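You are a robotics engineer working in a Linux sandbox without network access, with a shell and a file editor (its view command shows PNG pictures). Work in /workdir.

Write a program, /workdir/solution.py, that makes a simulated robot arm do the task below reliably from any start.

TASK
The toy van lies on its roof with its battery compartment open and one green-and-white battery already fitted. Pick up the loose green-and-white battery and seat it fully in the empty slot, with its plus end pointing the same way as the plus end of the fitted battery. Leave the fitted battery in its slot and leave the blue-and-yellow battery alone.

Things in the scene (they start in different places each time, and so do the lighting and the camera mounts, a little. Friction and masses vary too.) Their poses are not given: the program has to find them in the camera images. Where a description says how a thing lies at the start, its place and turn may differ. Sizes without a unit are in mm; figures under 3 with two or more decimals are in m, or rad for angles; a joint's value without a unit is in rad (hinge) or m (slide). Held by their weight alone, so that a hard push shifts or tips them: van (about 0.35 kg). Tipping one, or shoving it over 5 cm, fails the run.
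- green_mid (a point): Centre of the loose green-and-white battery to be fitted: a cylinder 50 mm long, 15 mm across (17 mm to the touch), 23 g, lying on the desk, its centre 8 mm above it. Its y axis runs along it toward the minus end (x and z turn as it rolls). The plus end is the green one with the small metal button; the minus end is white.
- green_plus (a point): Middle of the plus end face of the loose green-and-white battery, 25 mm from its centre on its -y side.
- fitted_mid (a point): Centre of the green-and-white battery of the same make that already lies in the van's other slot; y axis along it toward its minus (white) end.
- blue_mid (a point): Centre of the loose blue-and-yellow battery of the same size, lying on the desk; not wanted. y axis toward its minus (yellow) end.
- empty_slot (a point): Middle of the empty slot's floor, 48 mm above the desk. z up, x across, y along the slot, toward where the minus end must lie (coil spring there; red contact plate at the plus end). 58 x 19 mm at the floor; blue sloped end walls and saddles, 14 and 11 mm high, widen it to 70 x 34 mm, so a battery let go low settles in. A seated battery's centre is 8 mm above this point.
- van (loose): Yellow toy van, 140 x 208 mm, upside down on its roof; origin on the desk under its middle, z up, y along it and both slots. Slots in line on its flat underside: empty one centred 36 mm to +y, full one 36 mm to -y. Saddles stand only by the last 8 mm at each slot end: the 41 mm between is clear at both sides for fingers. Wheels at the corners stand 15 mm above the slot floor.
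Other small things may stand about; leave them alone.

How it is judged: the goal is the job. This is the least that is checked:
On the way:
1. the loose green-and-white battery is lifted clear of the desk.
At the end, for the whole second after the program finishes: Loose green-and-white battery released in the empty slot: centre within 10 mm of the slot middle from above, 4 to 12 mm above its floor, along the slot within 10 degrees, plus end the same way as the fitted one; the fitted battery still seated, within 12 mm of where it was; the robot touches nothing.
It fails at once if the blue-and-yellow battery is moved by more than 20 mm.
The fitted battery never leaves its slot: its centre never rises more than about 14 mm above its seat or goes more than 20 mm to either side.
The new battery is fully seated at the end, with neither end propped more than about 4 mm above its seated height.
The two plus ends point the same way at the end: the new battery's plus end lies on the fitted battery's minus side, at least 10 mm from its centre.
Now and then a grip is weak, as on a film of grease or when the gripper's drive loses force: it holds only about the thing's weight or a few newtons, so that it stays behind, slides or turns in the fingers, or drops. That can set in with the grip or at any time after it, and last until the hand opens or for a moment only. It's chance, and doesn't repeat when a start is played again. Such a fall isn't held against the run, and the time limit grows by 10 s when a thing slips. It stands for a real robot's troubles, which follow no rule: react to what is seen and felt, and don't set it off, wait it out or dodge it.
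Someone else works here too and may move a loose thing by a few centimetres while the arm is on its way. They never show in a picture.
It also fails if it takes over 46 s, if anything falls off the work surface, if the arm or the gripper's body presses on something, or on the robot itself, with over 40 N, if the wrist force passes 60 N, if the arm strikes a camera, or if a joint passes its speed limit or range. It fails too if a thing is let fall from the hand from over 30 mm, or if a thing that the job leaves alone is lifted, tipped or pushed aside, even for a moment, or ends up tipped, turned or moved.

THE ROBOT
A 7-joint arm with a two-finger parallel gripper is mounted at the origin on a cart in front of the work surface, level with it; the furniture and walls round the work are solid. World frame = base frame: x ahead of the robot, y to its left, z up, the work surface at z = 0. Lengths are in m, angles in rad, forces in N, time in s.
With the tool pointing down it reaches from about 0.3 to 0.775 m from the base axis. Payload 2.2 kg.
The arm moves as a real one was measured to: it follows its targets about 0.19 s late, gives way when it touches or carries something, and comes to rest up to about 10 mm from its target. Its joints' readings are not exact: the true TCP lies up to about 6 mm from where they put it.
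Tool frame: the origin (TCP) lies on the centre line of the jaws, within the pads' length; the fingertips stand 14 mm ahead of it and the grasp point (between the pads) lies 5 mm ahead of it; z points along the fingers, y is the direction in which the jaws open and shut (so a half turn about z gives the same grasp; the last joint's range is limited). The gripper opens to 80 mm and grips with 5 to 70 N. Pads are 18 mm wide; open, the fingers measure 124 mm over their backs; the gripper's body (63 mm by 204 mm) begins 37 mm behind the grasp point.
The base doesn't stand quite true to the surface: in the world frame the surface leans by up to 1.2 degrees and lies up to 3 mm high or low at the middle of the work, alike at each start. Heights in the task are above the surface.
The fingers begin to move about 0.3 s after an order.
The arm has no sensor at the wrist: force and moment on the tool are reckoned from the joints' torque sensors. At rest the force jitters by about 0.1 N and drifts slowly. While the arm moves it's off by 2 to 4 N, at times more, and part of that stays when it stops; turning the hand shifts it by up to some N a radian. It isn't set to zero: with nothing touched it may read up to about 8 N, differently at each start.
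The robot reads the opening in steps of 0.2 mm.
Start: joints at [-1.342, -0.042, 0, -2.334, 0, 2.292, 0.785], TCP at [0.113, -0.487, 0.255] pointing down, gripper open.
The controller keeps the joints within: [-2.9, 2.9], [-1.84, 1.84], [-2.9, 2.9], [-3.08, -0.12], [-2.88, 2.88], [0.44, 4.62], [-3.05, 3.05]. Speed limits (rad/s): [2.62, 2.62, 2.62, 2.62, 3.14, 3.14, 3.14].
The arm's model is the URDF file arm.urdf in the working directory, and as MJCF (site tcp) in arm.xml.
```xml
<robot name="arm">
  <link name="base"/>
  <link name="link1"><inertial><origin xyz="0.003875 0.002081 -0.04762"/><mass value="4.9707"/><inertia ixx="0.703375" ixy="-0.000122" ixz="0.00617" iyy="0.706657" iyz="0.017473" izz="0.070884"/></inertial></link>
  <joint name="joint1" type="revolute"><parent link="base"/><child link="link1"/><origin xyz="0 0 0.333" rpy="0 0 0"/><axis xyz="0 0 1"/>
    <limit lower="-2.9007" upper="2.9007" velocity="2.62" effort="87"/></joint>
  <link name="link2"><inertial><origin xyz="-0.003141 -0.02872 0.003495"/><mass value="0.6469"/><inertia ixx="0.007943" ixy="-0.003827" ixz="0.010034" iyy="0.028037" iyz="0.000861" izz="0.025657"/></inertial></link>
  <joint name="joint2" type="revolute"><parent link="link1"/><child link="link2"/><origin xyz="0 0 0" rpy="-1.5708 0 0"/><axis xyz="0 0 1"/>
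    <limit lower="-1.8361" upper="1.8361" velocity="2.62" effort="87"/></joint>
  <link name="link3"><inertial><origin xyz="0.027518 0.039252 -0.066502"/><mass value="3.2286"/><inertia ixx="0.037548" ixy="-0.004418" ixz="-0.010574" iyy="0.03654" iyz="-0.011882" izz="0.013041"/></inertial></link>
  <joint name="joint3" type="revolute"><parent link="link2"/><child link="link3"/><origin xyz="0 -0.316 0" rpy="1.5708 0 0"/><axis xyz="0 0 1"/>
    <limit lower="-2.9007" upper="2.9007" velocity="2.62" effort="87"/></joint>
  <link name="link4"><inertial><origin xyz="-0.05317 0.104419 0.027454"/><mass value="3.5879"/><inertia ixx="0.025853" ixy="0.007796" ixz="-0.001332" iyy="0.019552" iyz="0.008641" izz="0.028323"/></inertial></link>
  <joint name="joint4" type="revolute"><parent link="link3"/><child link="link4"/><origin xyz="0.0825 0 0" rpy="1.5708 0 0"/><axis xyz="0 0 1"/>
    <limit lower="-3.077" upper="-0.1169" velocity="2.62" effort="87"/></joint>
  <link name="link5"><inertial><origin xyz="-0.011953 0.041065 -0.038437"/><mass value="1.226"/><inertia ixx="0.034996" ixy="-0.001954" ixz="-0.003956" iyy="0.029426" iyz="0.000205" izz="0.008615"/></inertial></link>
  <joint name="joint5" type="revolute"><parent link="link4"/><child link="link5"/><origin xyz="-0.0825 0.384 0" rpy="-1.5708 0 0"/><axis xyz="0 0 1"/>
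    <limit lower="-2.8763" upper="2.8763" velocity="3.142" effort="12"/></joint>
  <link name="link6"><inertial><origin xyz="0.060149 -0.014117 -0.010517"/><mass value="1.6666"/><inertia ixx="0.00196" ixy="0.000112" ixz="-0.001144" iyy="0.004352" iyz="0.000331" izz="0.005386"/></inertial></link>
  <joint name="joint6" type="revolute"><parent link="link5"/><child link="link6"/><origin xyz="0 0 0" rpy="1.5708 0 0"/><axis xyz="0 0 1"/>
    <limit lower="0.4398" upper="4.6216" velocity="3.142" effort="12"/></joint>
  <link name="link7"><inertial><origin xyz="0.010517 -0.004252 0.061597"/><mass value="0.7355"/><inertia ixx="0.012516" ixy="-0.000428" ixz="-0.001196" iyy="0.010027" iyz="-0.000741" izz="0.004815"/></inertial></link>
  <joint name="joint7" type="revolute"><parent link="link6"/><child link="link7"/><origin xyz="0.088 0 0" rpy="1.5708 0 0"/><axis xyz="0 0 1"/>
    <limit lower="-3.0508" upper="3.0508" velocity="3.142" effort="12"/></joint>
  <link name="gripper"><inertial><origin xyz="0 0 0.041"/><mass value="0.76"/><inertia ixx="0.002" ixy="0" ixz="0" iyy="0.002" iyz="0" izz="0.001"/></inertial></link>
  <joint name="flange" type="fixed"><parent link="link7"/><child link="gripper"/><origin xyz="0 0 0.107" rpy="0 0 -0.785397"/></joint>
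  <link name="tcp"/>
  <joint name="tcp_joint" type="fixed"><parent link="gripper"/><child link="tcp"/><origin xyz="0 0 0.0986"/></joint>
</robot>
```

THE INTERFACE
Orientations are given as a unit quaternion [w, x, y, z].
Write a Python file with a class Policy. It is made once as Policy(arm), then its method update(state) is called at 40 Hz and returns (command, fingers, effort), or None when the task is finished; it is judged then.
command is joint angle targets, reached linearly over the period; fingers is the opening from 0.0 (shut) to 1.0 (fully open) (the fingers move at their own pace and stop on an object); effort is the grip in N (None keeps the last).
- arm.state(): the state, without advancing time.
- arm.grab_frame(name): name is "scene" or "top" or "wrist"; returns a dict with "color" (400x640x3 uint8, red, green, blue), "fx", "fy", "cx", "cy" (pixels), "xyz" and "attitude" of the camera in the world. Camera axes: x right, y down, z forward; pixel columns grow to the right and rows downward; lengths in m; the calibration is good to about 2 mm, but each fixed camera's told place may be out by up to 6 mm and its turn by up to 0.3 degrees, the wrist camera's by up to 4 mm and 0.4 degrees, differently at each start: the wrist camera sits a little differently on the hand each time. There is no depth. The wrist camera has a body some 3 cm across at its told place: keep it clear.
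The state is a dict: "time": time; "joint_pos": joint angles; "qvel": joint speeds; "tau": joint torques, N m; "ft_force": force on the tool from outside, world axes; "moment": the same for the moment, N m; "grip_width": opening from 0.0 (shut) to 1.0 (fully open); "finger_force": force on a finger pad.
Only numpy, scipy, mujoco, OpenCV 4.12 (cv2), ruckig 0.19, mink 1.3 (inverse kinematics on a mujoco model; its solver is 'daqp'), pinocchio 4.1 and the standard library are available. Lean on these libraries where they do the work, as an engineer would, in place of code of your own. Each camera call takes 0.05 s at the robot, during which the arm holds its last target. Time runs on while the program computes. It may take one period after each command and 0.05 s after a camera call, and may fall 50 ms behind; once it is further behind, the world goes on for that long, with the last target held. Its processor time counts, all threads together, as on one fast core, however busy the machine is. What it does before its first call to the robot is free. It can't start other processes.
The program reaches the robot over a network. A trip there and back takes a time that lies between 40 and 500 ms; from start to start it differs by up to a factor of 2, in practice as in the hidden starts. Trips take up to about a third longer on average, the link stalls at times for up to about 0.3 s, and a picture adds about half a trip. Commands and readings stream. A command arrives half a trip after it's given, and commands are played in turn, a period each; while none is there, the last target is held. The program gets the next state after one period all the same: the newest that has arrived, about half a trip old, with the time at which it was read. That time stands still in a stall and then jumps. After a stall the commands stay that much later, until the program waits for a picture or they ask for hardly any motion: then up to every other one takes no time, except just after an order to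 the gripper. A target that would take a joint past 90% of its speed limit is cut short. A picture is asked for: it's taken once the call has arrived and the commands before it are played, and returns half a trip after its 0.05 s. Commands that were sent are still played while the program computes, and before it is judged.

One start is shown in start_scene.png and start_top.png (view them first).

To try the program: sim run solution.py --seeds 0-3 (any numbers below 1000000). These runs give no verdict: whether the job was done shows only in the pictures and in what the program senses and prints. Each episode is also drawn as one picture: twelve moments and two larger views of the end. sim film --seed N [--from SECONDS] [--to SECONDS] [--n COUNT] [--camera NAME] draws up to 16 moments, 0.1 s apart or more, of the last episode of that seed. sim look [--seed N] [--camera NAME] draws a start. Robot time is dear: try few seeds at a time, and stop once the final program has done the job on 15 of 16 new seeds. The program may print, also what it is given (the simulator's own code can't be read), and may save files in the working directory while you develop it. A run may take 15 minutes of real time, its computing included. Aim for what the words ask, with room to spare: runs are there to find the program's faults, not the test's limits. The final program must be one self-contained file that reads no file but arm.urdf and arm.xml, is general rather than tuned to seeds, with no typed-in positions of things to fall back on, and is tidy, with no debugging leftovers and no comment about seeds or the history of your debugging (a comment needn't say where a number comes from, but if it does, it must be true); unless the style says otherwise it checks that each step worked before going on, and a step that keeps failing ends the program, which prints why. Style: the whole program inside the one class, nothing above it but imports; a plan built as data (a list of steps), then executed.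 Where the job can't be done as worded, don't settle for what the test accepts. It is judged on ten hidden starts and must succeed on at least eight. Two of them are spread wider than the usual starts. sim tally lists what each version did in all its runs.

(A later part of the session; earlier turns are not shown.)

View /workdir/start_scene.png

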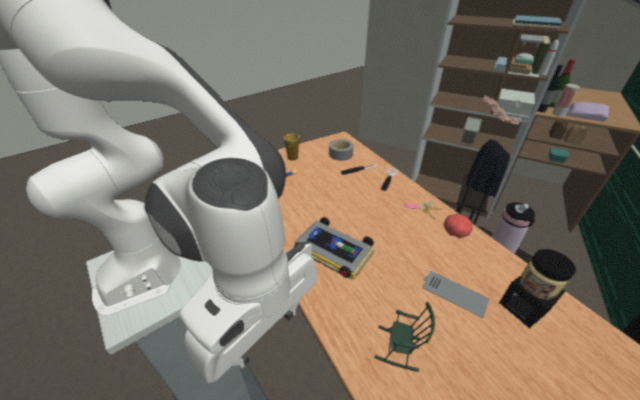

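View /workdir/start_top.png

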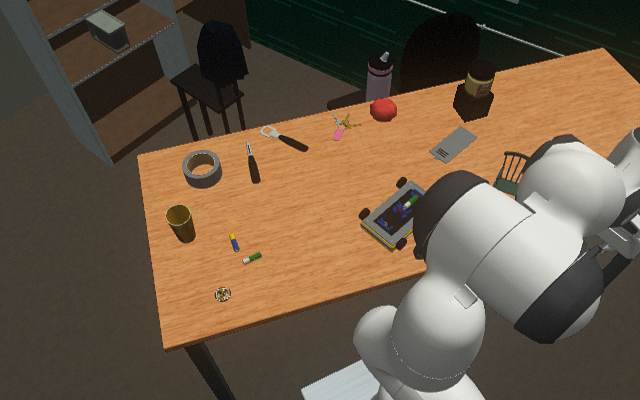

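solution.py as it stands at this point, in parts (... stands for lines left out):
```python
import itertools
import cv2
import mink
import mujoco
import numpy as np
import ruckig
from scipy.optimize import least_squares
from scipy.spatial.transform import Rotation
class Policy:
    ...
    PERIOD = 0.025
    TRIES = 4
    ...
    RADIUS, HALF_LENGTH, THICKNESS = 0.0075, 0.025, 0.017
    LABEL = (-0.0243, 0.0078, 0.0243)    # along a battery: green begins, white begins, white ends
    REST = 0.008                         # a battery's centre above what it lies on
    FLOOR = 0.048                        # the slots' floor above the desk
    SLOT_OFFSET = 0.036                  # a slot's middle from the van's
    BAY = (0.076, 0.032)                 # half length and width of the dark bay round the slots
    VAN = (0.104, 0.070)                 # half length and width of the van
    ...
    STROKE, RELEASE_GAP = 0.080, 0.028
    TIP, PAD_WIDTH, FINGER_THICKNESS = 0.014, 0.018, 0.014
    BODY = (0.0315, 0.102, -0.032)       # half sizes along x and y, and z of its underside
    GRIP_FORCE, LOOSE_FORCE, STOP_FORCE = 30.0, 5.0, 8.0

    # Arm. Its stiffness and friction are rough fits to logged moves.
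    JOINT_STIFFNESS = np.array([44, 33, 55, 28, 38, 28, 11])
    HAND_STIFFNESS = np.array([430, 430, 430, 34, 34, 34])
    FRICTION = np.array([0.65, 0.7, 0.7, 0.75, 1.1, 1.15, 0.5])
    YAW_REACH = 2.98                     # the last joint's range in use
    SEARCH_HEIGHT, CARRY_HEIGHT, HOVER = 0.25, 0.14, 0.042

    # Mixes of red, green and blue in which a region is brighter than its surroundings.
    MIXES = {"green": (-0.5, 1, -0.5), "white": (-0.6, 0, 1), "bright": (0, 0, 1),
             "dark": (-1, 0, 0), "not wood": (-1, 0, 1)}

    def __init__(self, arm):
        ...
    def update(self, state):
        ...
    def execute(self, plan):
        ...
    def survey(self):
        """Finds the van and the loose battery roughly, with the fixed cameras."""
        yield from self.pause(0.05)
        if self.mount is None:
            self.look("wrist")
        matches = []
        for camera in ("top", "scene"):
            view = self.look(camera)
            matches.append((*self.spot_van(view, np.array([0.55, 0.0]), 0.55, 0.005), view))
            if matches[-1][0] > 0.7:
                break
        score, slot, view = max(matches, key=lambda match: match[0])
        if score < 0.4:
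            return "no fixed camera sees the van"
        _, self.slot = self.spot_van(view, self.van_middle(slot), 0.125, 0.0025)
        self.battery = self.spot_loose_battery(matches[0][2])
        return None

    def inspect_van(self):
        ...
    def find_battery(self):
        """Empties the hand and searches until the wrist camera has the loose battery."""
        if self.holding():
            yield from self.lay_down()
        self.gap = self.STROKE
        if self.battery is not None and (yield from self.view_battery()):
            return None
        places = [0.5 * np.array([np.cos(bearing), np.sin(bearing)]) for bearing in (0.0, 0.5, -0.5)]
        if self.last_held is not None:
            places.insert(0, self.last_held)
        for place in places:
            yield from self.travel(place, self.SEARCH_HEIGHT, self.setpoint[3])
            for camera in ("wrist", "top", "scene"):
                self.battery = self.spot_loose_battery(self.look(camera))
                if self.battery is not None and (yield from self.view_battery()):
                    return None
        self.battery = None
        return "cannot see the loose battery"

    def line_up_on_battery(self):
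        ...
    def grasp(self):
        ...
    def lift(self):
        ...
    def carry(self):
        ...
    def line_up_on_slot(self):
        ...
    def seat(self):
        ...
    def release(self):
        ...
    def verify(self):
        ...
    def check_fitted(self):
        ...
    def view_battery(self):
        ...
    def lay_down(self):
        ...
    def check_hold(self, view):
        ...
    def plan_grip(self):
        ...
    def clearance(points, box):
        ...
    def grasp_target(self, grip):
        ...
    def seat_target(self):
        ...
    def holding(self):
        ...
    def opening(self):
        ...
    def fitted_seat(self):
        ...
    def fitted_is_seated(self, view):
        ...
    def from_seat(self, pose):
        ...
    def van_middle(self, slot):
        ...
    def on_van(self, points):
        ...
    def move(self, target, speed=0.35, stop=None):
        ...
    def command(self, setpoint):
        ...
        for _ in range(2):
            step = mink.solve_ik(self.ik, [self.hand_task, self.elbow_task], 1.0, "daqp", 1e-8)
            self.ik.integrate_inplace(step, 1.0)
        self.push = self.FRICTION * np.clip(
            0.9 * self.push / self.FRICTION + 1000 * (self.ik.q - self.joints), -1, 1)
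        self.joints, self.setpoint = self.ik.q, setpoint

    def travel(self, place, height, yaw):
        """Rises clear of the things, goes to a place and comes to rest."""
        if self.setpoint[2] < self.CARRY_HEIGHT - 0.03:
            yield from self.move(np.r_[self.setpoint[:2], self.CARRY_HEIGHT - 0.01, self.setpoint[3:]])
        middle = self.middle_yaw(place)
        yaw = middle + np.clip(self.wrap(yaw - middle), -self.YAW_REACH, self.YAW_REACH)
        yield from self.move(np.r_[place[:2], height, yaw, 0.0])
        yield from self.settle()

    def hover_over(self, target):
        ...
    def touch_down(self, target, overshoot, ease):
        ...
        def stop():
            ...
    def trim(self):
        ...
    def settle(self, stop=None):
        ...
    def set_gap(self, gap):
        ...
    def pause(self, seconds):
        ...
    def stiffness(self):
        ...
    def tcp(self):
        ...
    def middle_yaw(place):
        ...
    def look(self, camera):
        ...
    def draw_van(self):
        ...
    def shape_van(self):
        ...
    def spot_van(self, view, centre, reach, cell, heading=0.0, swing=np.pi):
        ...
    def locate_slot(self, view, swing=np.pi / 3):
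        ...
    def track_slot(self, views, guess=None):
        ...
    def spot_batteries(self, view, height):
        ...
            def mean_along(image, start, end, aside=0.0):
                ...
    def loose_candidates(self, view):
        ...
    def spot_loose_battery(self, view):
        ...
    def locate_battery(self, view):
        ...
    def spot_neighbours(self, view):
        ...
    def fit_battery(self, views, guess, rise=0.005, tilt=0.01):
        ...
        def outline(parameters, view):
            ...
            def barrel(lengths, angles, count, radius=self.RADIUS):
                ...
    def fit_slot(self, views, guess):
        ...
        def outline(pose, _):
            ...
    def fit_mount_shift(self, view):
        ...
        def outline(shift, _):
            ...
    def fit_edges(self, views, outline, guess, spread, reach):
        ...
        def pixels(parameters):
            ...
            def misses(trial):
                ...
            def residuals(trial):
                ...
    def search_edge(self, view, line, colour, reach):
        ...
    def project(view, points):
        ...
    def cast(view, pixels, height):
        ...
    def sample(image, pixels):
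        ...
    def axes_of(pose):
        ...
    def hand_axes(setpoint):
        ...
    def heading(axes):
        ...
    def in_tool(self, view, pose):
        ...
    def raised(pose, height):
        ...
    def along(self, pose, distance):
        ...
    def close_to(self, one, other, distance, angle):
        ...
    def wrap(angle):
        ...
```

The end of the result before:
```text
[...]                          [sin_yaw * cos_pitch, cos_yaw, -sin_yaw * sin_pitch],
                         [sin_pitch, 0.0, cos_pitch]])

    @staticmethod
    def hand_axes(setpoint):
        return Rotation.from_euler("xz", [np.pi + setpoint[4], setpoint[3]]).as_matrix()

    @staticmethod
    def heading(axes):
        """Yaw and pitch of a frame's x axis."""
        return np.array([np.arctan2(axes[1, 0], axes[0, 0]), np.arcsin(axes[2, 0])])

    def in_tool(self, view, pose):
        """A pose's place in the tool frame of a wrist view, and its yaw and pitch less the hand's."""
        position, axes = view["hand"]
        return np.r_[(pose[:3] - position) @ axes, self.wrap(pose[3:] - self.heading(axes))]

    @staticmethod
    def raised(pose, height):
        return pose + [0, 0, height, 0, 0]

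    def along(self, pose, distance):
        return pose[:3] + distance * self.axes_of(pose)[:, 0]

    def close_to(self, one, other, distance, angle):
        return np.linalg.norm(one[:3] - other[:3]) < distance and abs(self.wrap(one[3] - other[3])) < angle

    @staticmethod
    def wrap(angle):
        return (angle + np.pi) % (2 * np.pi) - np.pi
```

```bash
cd /workdir; python3 - <<'E'
s=open('solution.py').read()
def rep(a,b):
    global s
    assert s.count(a)==1,(s.count(a),a); s=s.replace(a,b)
rep('''            yield from self.lay_down()
        self.gap = self.STROKE
''','''            yield from self.lay_down()
        yield from self.rise()
        self.gap = self.STROKE
''')
rep('''    def travel(self, place, height, yaw):
        """Rises clear of the things, goes to a place and comes to rest."""
        if self.setpoint[2] < self.CARRY_HEIGHT - 0.03:
            yield from self.move(np.r_[self.setpoint[:2], self.CARRY_HEIGHT - 0.01, self.setpoint[3:]])
''','''    def rise(self):
        """Goes straight up if the hand is down among the things."""
        if self.setpoint[2] < self.CARRY_HEIGHT - 0.03:
            yield from self.move(np.r_[self.setpoint[:2], self.CARRY_HEIGHT - 0.01, self.setpoint[3:]])

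    def travel(self, place, height, yaw):
        """Goes to a place, clear of the things, and comes to rest."""
        yield from self.rise()
''')
rep('''            matches.append((*self.spot_van(view, np.array([0.55, 0.0]), 0.55, 0.005), view))
''','''            matches.append((*self.spot_van(view, (self.MID_REACH, 0.0), self.MID_REACH, 0.005), view))
''')
rep('''        places = [0.5 * np.array([np.cos(bearing), np.sin(bearing)]) for bearing in (0.0, 0.5, -0.5)]
''','''        places = [self.MID_REACH * np.array([np.cos(bearing), np.sin(bearing)]) for bearing in (0, 0.5, -0.5)]
''')
rep('''    SEARCH_HEIGHT, CARRY''','''    MID_REACH = 0.54                     # halfway between the nearest and farthest it reaches
    SEARCH_HEIGHT, CARRY''')
open('solution.py','w').write(s)
E
sim run solution.py --seeds 1000-1007
```

```text
seed 1000: ran (26.41 s, 0.4 s of it while the program computed)
  peaks (forces smoothed over 0.04 s; joint_speed as a share of its limit): {'wrist_N': 9.66, 'joint_speed': 0.48}; upsets: ['green was moved 30 mm at 4.7 s']
  printed:
    Battery seated after 24.7 s.
seed 1001: ran (26.18 s, 0.45 s of it while the program computed)
  peaks (forces smoothed over 0.04 s; joint_speed as a share of its limit): {'wrist_N': 8.05, 'joint_speed': 0.67}; upsets: ['green was moved 31 mm at 5.6 s']
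  printed:
    Battery seated after 24.6 s.
seed 1002: ran (25.62 s, 0.48 s of it while the program computed)
  peaks (forces smoothed over 0.04 s; joint_speed as a share of its limit): {'wrist_N': 9.12, 'joint_speed': 0.5}
  printed:
    Battery seated after 24.1 s.
seed 1003: ran (24.99 s, 0.38 s of it while the program computed)
  peaks (forces smoothed over 0.04 s; joint_speed as a share of its limit): {'wrist_N': 4.87, 'joint_speed': 0.51}; upsets: ['green was moved 34 mm at 5.0 s']
  printed:
    Battery seated after 23.4 s.
seed 1004: ran (27.22 s, 0.48 s of it while the program computed)
  peaks (forces smoothed over 0.04 s; joint_speed as a share of its limit): {'wrist_N': 10.85, 'joint_speed': 0.58}; upsets: ['green was moved 32 mm at 5.8 s']
  printed:
    Battery seated after 25.5 s.
seed 1005: ran (23.8 s, 0.42 s of it while the program computed)
  peaks (forces smoothed over 0.04 s; joint_speed as a share of its limit): {'wrist_N': 9.3, 'joint_speed': 0.49}
  printed:
    Battery seated after 22.3 s.
seed 1006: ran (25.0 s, 0.4 s of it while the program computed)
  peaks (forces smoothed over 0.04 s; joint_speed as a share of its limit): {'wrist_N': 8.3, 'joint_speed': 0.46}; upsets: ['green was moved 27 mm at 5.0 s']
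  printed:
    Battery seated after 23.4 s.
seed 1007: ran (23.86 s, 0.44 s of it while the program computed)
  peaks (forces smoothed over 0.04 s; joint_speed as a share of its limit): {'wrist_N': 11.13, 'joint_speed': 0.47}; upsets: ['green was moved 19 mm at 4.1 s']
  printed:
    Battery seated after 22.2 s.
seed 1000 drawn, picture: /workdir/pics/film_40_1000.png
seed 1001 drawn, picture: /workdir/pics/film_40_1001.png
seed 1002 drawn, picture: /workdir/pics/film_40_1002.png
seed 1003 drawn, picture: /workdir/pics/film_40_1003.png
seed 1004 drawn, picture: /workdir/pics/film_40_1004.png
seed 1005 drawn, picture: /workdir/pics/film_40_1005.png
seed 1006 drawn, picture: /workdir/pics/film_40_1006.png
seed 1007 drawn, picture: /workdir/pics/film_40_1007.png
8 run
```

```bash
cd /workdir; sim run solution.py --seeds 1008-1015 | grep -v "drawn\|printed"; python3 - <<'E'
import cv2,glob,numpy as np
f=[glob.glob(f'pics/film_*_{s}.png')[0] for s in range(1000,1016)]
im=[cv2.imread(x) for x in f]
w=[cv2.putText(i[675:1075,200:430].copy(),str(1000+k),(3,390),0,.6,(255,255,255),2) for k,i in enumerate(im)]
cv2.imwrite('m.png',np.vstack([np.hstack(w[:8]),np.hstack(w[8:])]))
t=[cv2.resize(i[675:,600:],(460,345),interpolation=cv2.INTER_AREA) for i in im]
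cv2.imwrite('m2.png',np.vstack([np.hstack(t[4*k:4*k+4]) for k in range(4)]))
E
sim tally solution.py
```

View /workdir/m.png

View /workdir/m2.png

```text
seed 1008: ran (27.54 s, 0.38 s of it while the program computed)
  peaks (forces smoothed over 0.04 s; joint_speed as a share of its limit): {'wrist_N': 6.97, 'joint_speed': 0.67}; upsets: ['green was moved 19 mm at 5.8 s']
    Battery seated after 25.9 s.
seed 1009: ran (27.42 s, 0.3 s of it while the program computed)
  peaks (forces smoothed over 0.04 s; joint_speed as a share of its limit): {'wrist_N': 10.95, 'joint_speed': 0.44}; upsets: ['green was moved 32 mm at 5.0 s']
    Battery seated after 25.6 s.
seed 1010: ran (25.81 s, 0.6 s of it while the program computed)
  peaks (forces smoothed over 0.04 s; joint_speed as a share of its limit): {'wrist_N': 9.17, 'joint_speed': 0.6}
    Battery seated after 24.1 s.
seed 1011: ran (24.53 s, 0.45 s of it while the program computed)
  peaks (forces smoothed over 0.04 s; joint_speed as a share of its limit): {'wrist_N': 11.21, 'joint_speed': 0.41}; upsets: ['green was moved 32 mm at 4.8 s']
    Battery seated after 22.9 s.
seed 1012: ran (24.31 s, 0.51 s of it while the program computed)
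  peaks (forces smoothed over 0.04 s; joint_speed as a share of its limit): {'wrist_N': 9.88, 'joint_speed': 0.68}
    Battery seated after 22.7 s.
seed 1013: ran (26.31 s, 0.46 s of it while the program computed)
  peaks (forces smoothed over 0.04 s; joint_speed as a share of its limit): {'wrist_N': 7.14, 'joint_speed': 0.46}; upsets: ['green was moved 30 mm at 5.3 s']
    Battery seated after 24.6 s.
seed 1014: ran (27.65 s, 0.56 s of it while the program computed)
  peaks (forces smoothed over 0.04 s; joint_speed as a share of its limit): {'wrist_N': 8.1, 'joint_speed': 0.51}
    Battery seated after 25.9 s.
seed 1015: ran (23.97 s, 0.23 s of it while the program computed)
  peaks (forces smoothed over 0.04 s; joint_speed as a share of its limit): {'wrist_N': 8.08, 'joint_speed': 0.37}; upsets: ['green was moved 29 mm at 4.4 s']
    Battery seated after 22.3 s.
8 run
versions 1-7: 21 runs
version 8, dbg.py: 1 runs, on seeds 311; peak wrist force 12 N, highest fall 0 mm, largest shift of a thing to be left alone 0 mm
version 9, dbg.py: 1 runs, on seeds 312; peak wrist force 11 N, highest fall 0 mm, largest shift of a thing to be left alone 0 mm
version 10, dbg.py: 1 runs, on seeds 313; peak wrist force 10 N, highest fall 0 mm, largest shift of a thing to be left alone 0 mm
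version 11, dbg.py: 1 runs, on seeds 314; peak wrist force 9 N, highest fall 2 mm, largest shift of a thing to be left alone 0 mm
version 12, dbg.py: 1 runs, on seeds 315; peak wrist force 8 N, highest fall 52 mm, largest shift of a thing to be left alone 0 mm
version 13, dbg.py: 1 runs, on seeds 312; peak wrist force 11 N, highest fall 50 mm, largest shift of a thing to be left alone 2 mm
version 14, dbg.py: 1 runs, on seeds 313; peak wrist force 10 N, highest fall 27 mm, largest shift of a thing to be left alone 0 mm
version 15, dbg.py: 1 runs, on seeds 314; peak wrist force 9 N, highest fall 2 mm, largest shift of a thing to be left alone 0 mm
version 16, dbg.py: 1 runs, on seeds 314; peak wrist force 9 N, highest fall 1 mm, largest shift of a thing to be left alone 0 mm
version 17, dbg.py: 1 runs, on seeds 316; peak wrist force 9 N, highest fall 0 mm, largest shift of a thing to be left alone 0 mm
version 18, dbg.py: 1 runs, on seeds 317; peak wrist force 10 N, highest fall 51 mm, largest shift of a thing to be left alone 0 mm
version 19, solution.py as it stands: 16 runs, on seeds 1000-1015; peak wrist force 11 N, highest fall 0 mm, largest shift of a thing to be left alone 0 mm
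```

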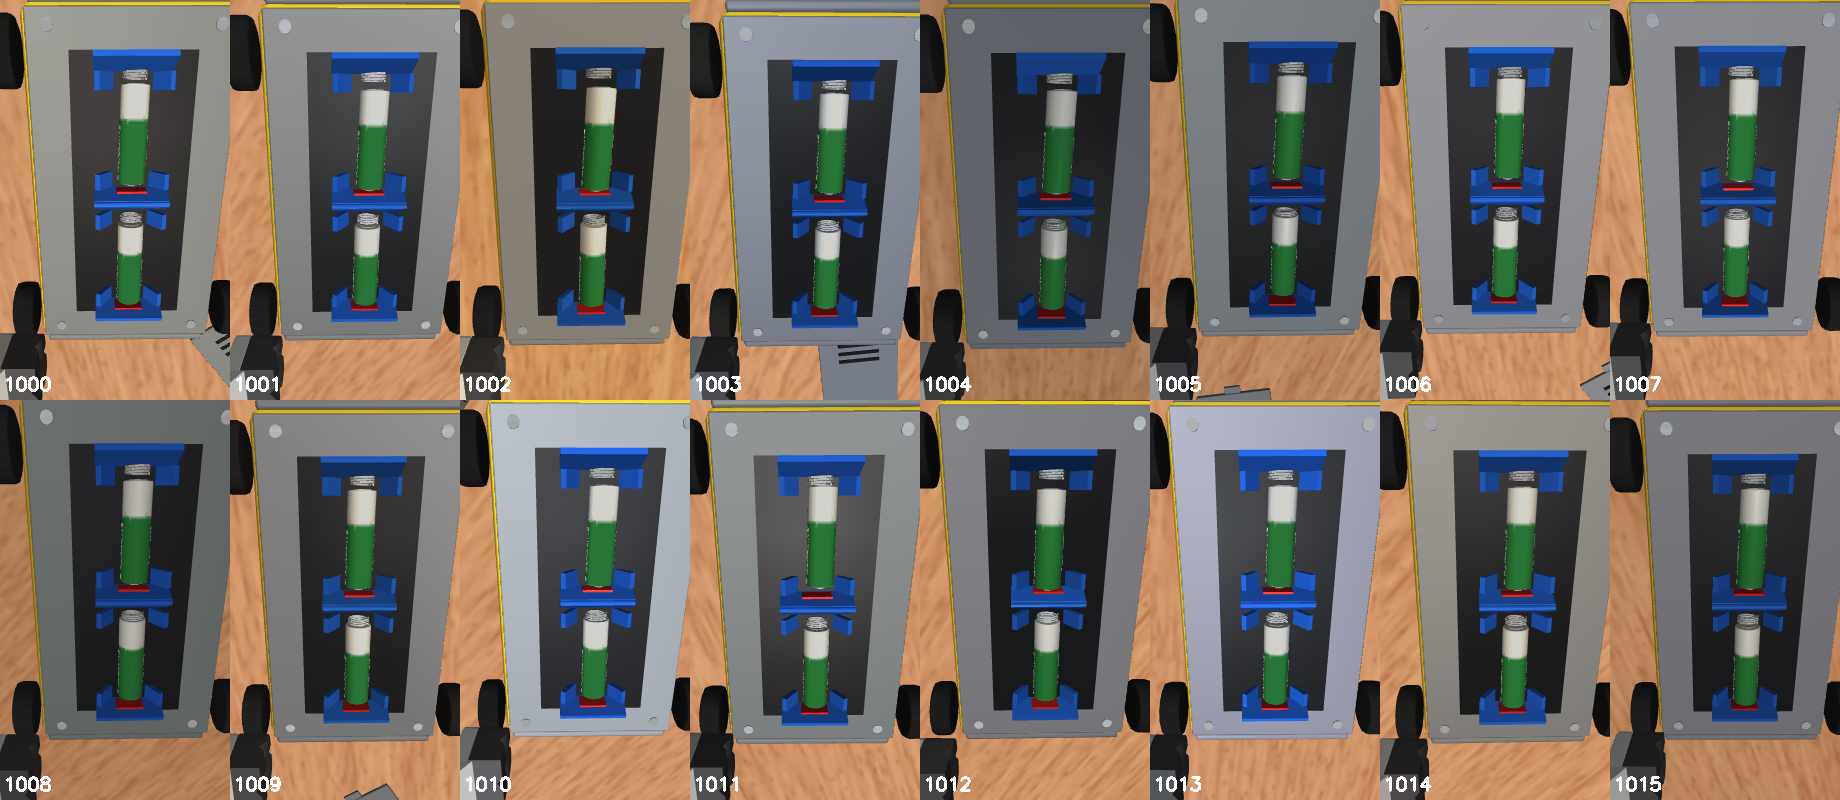

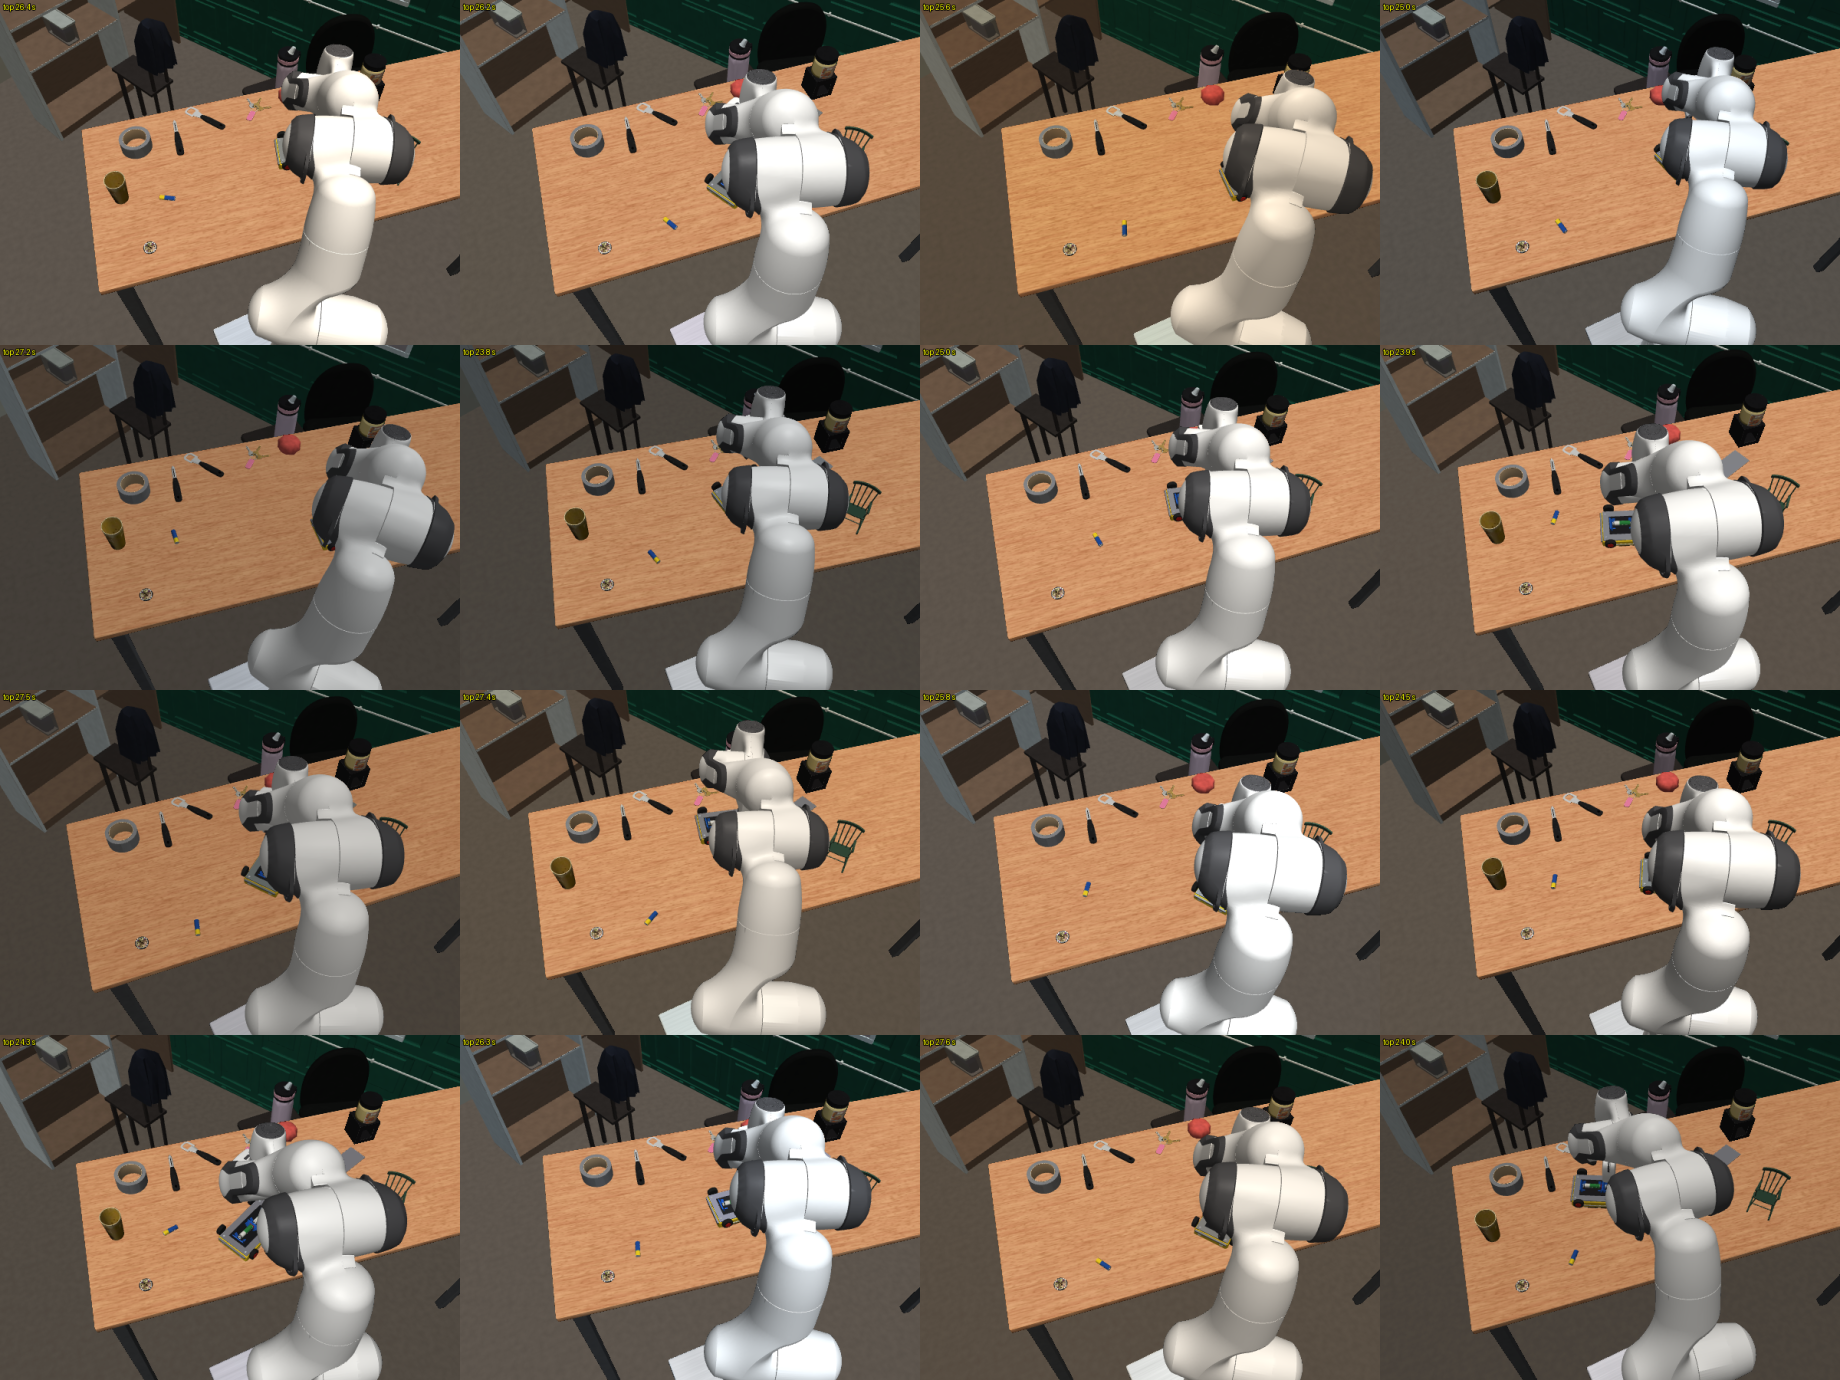

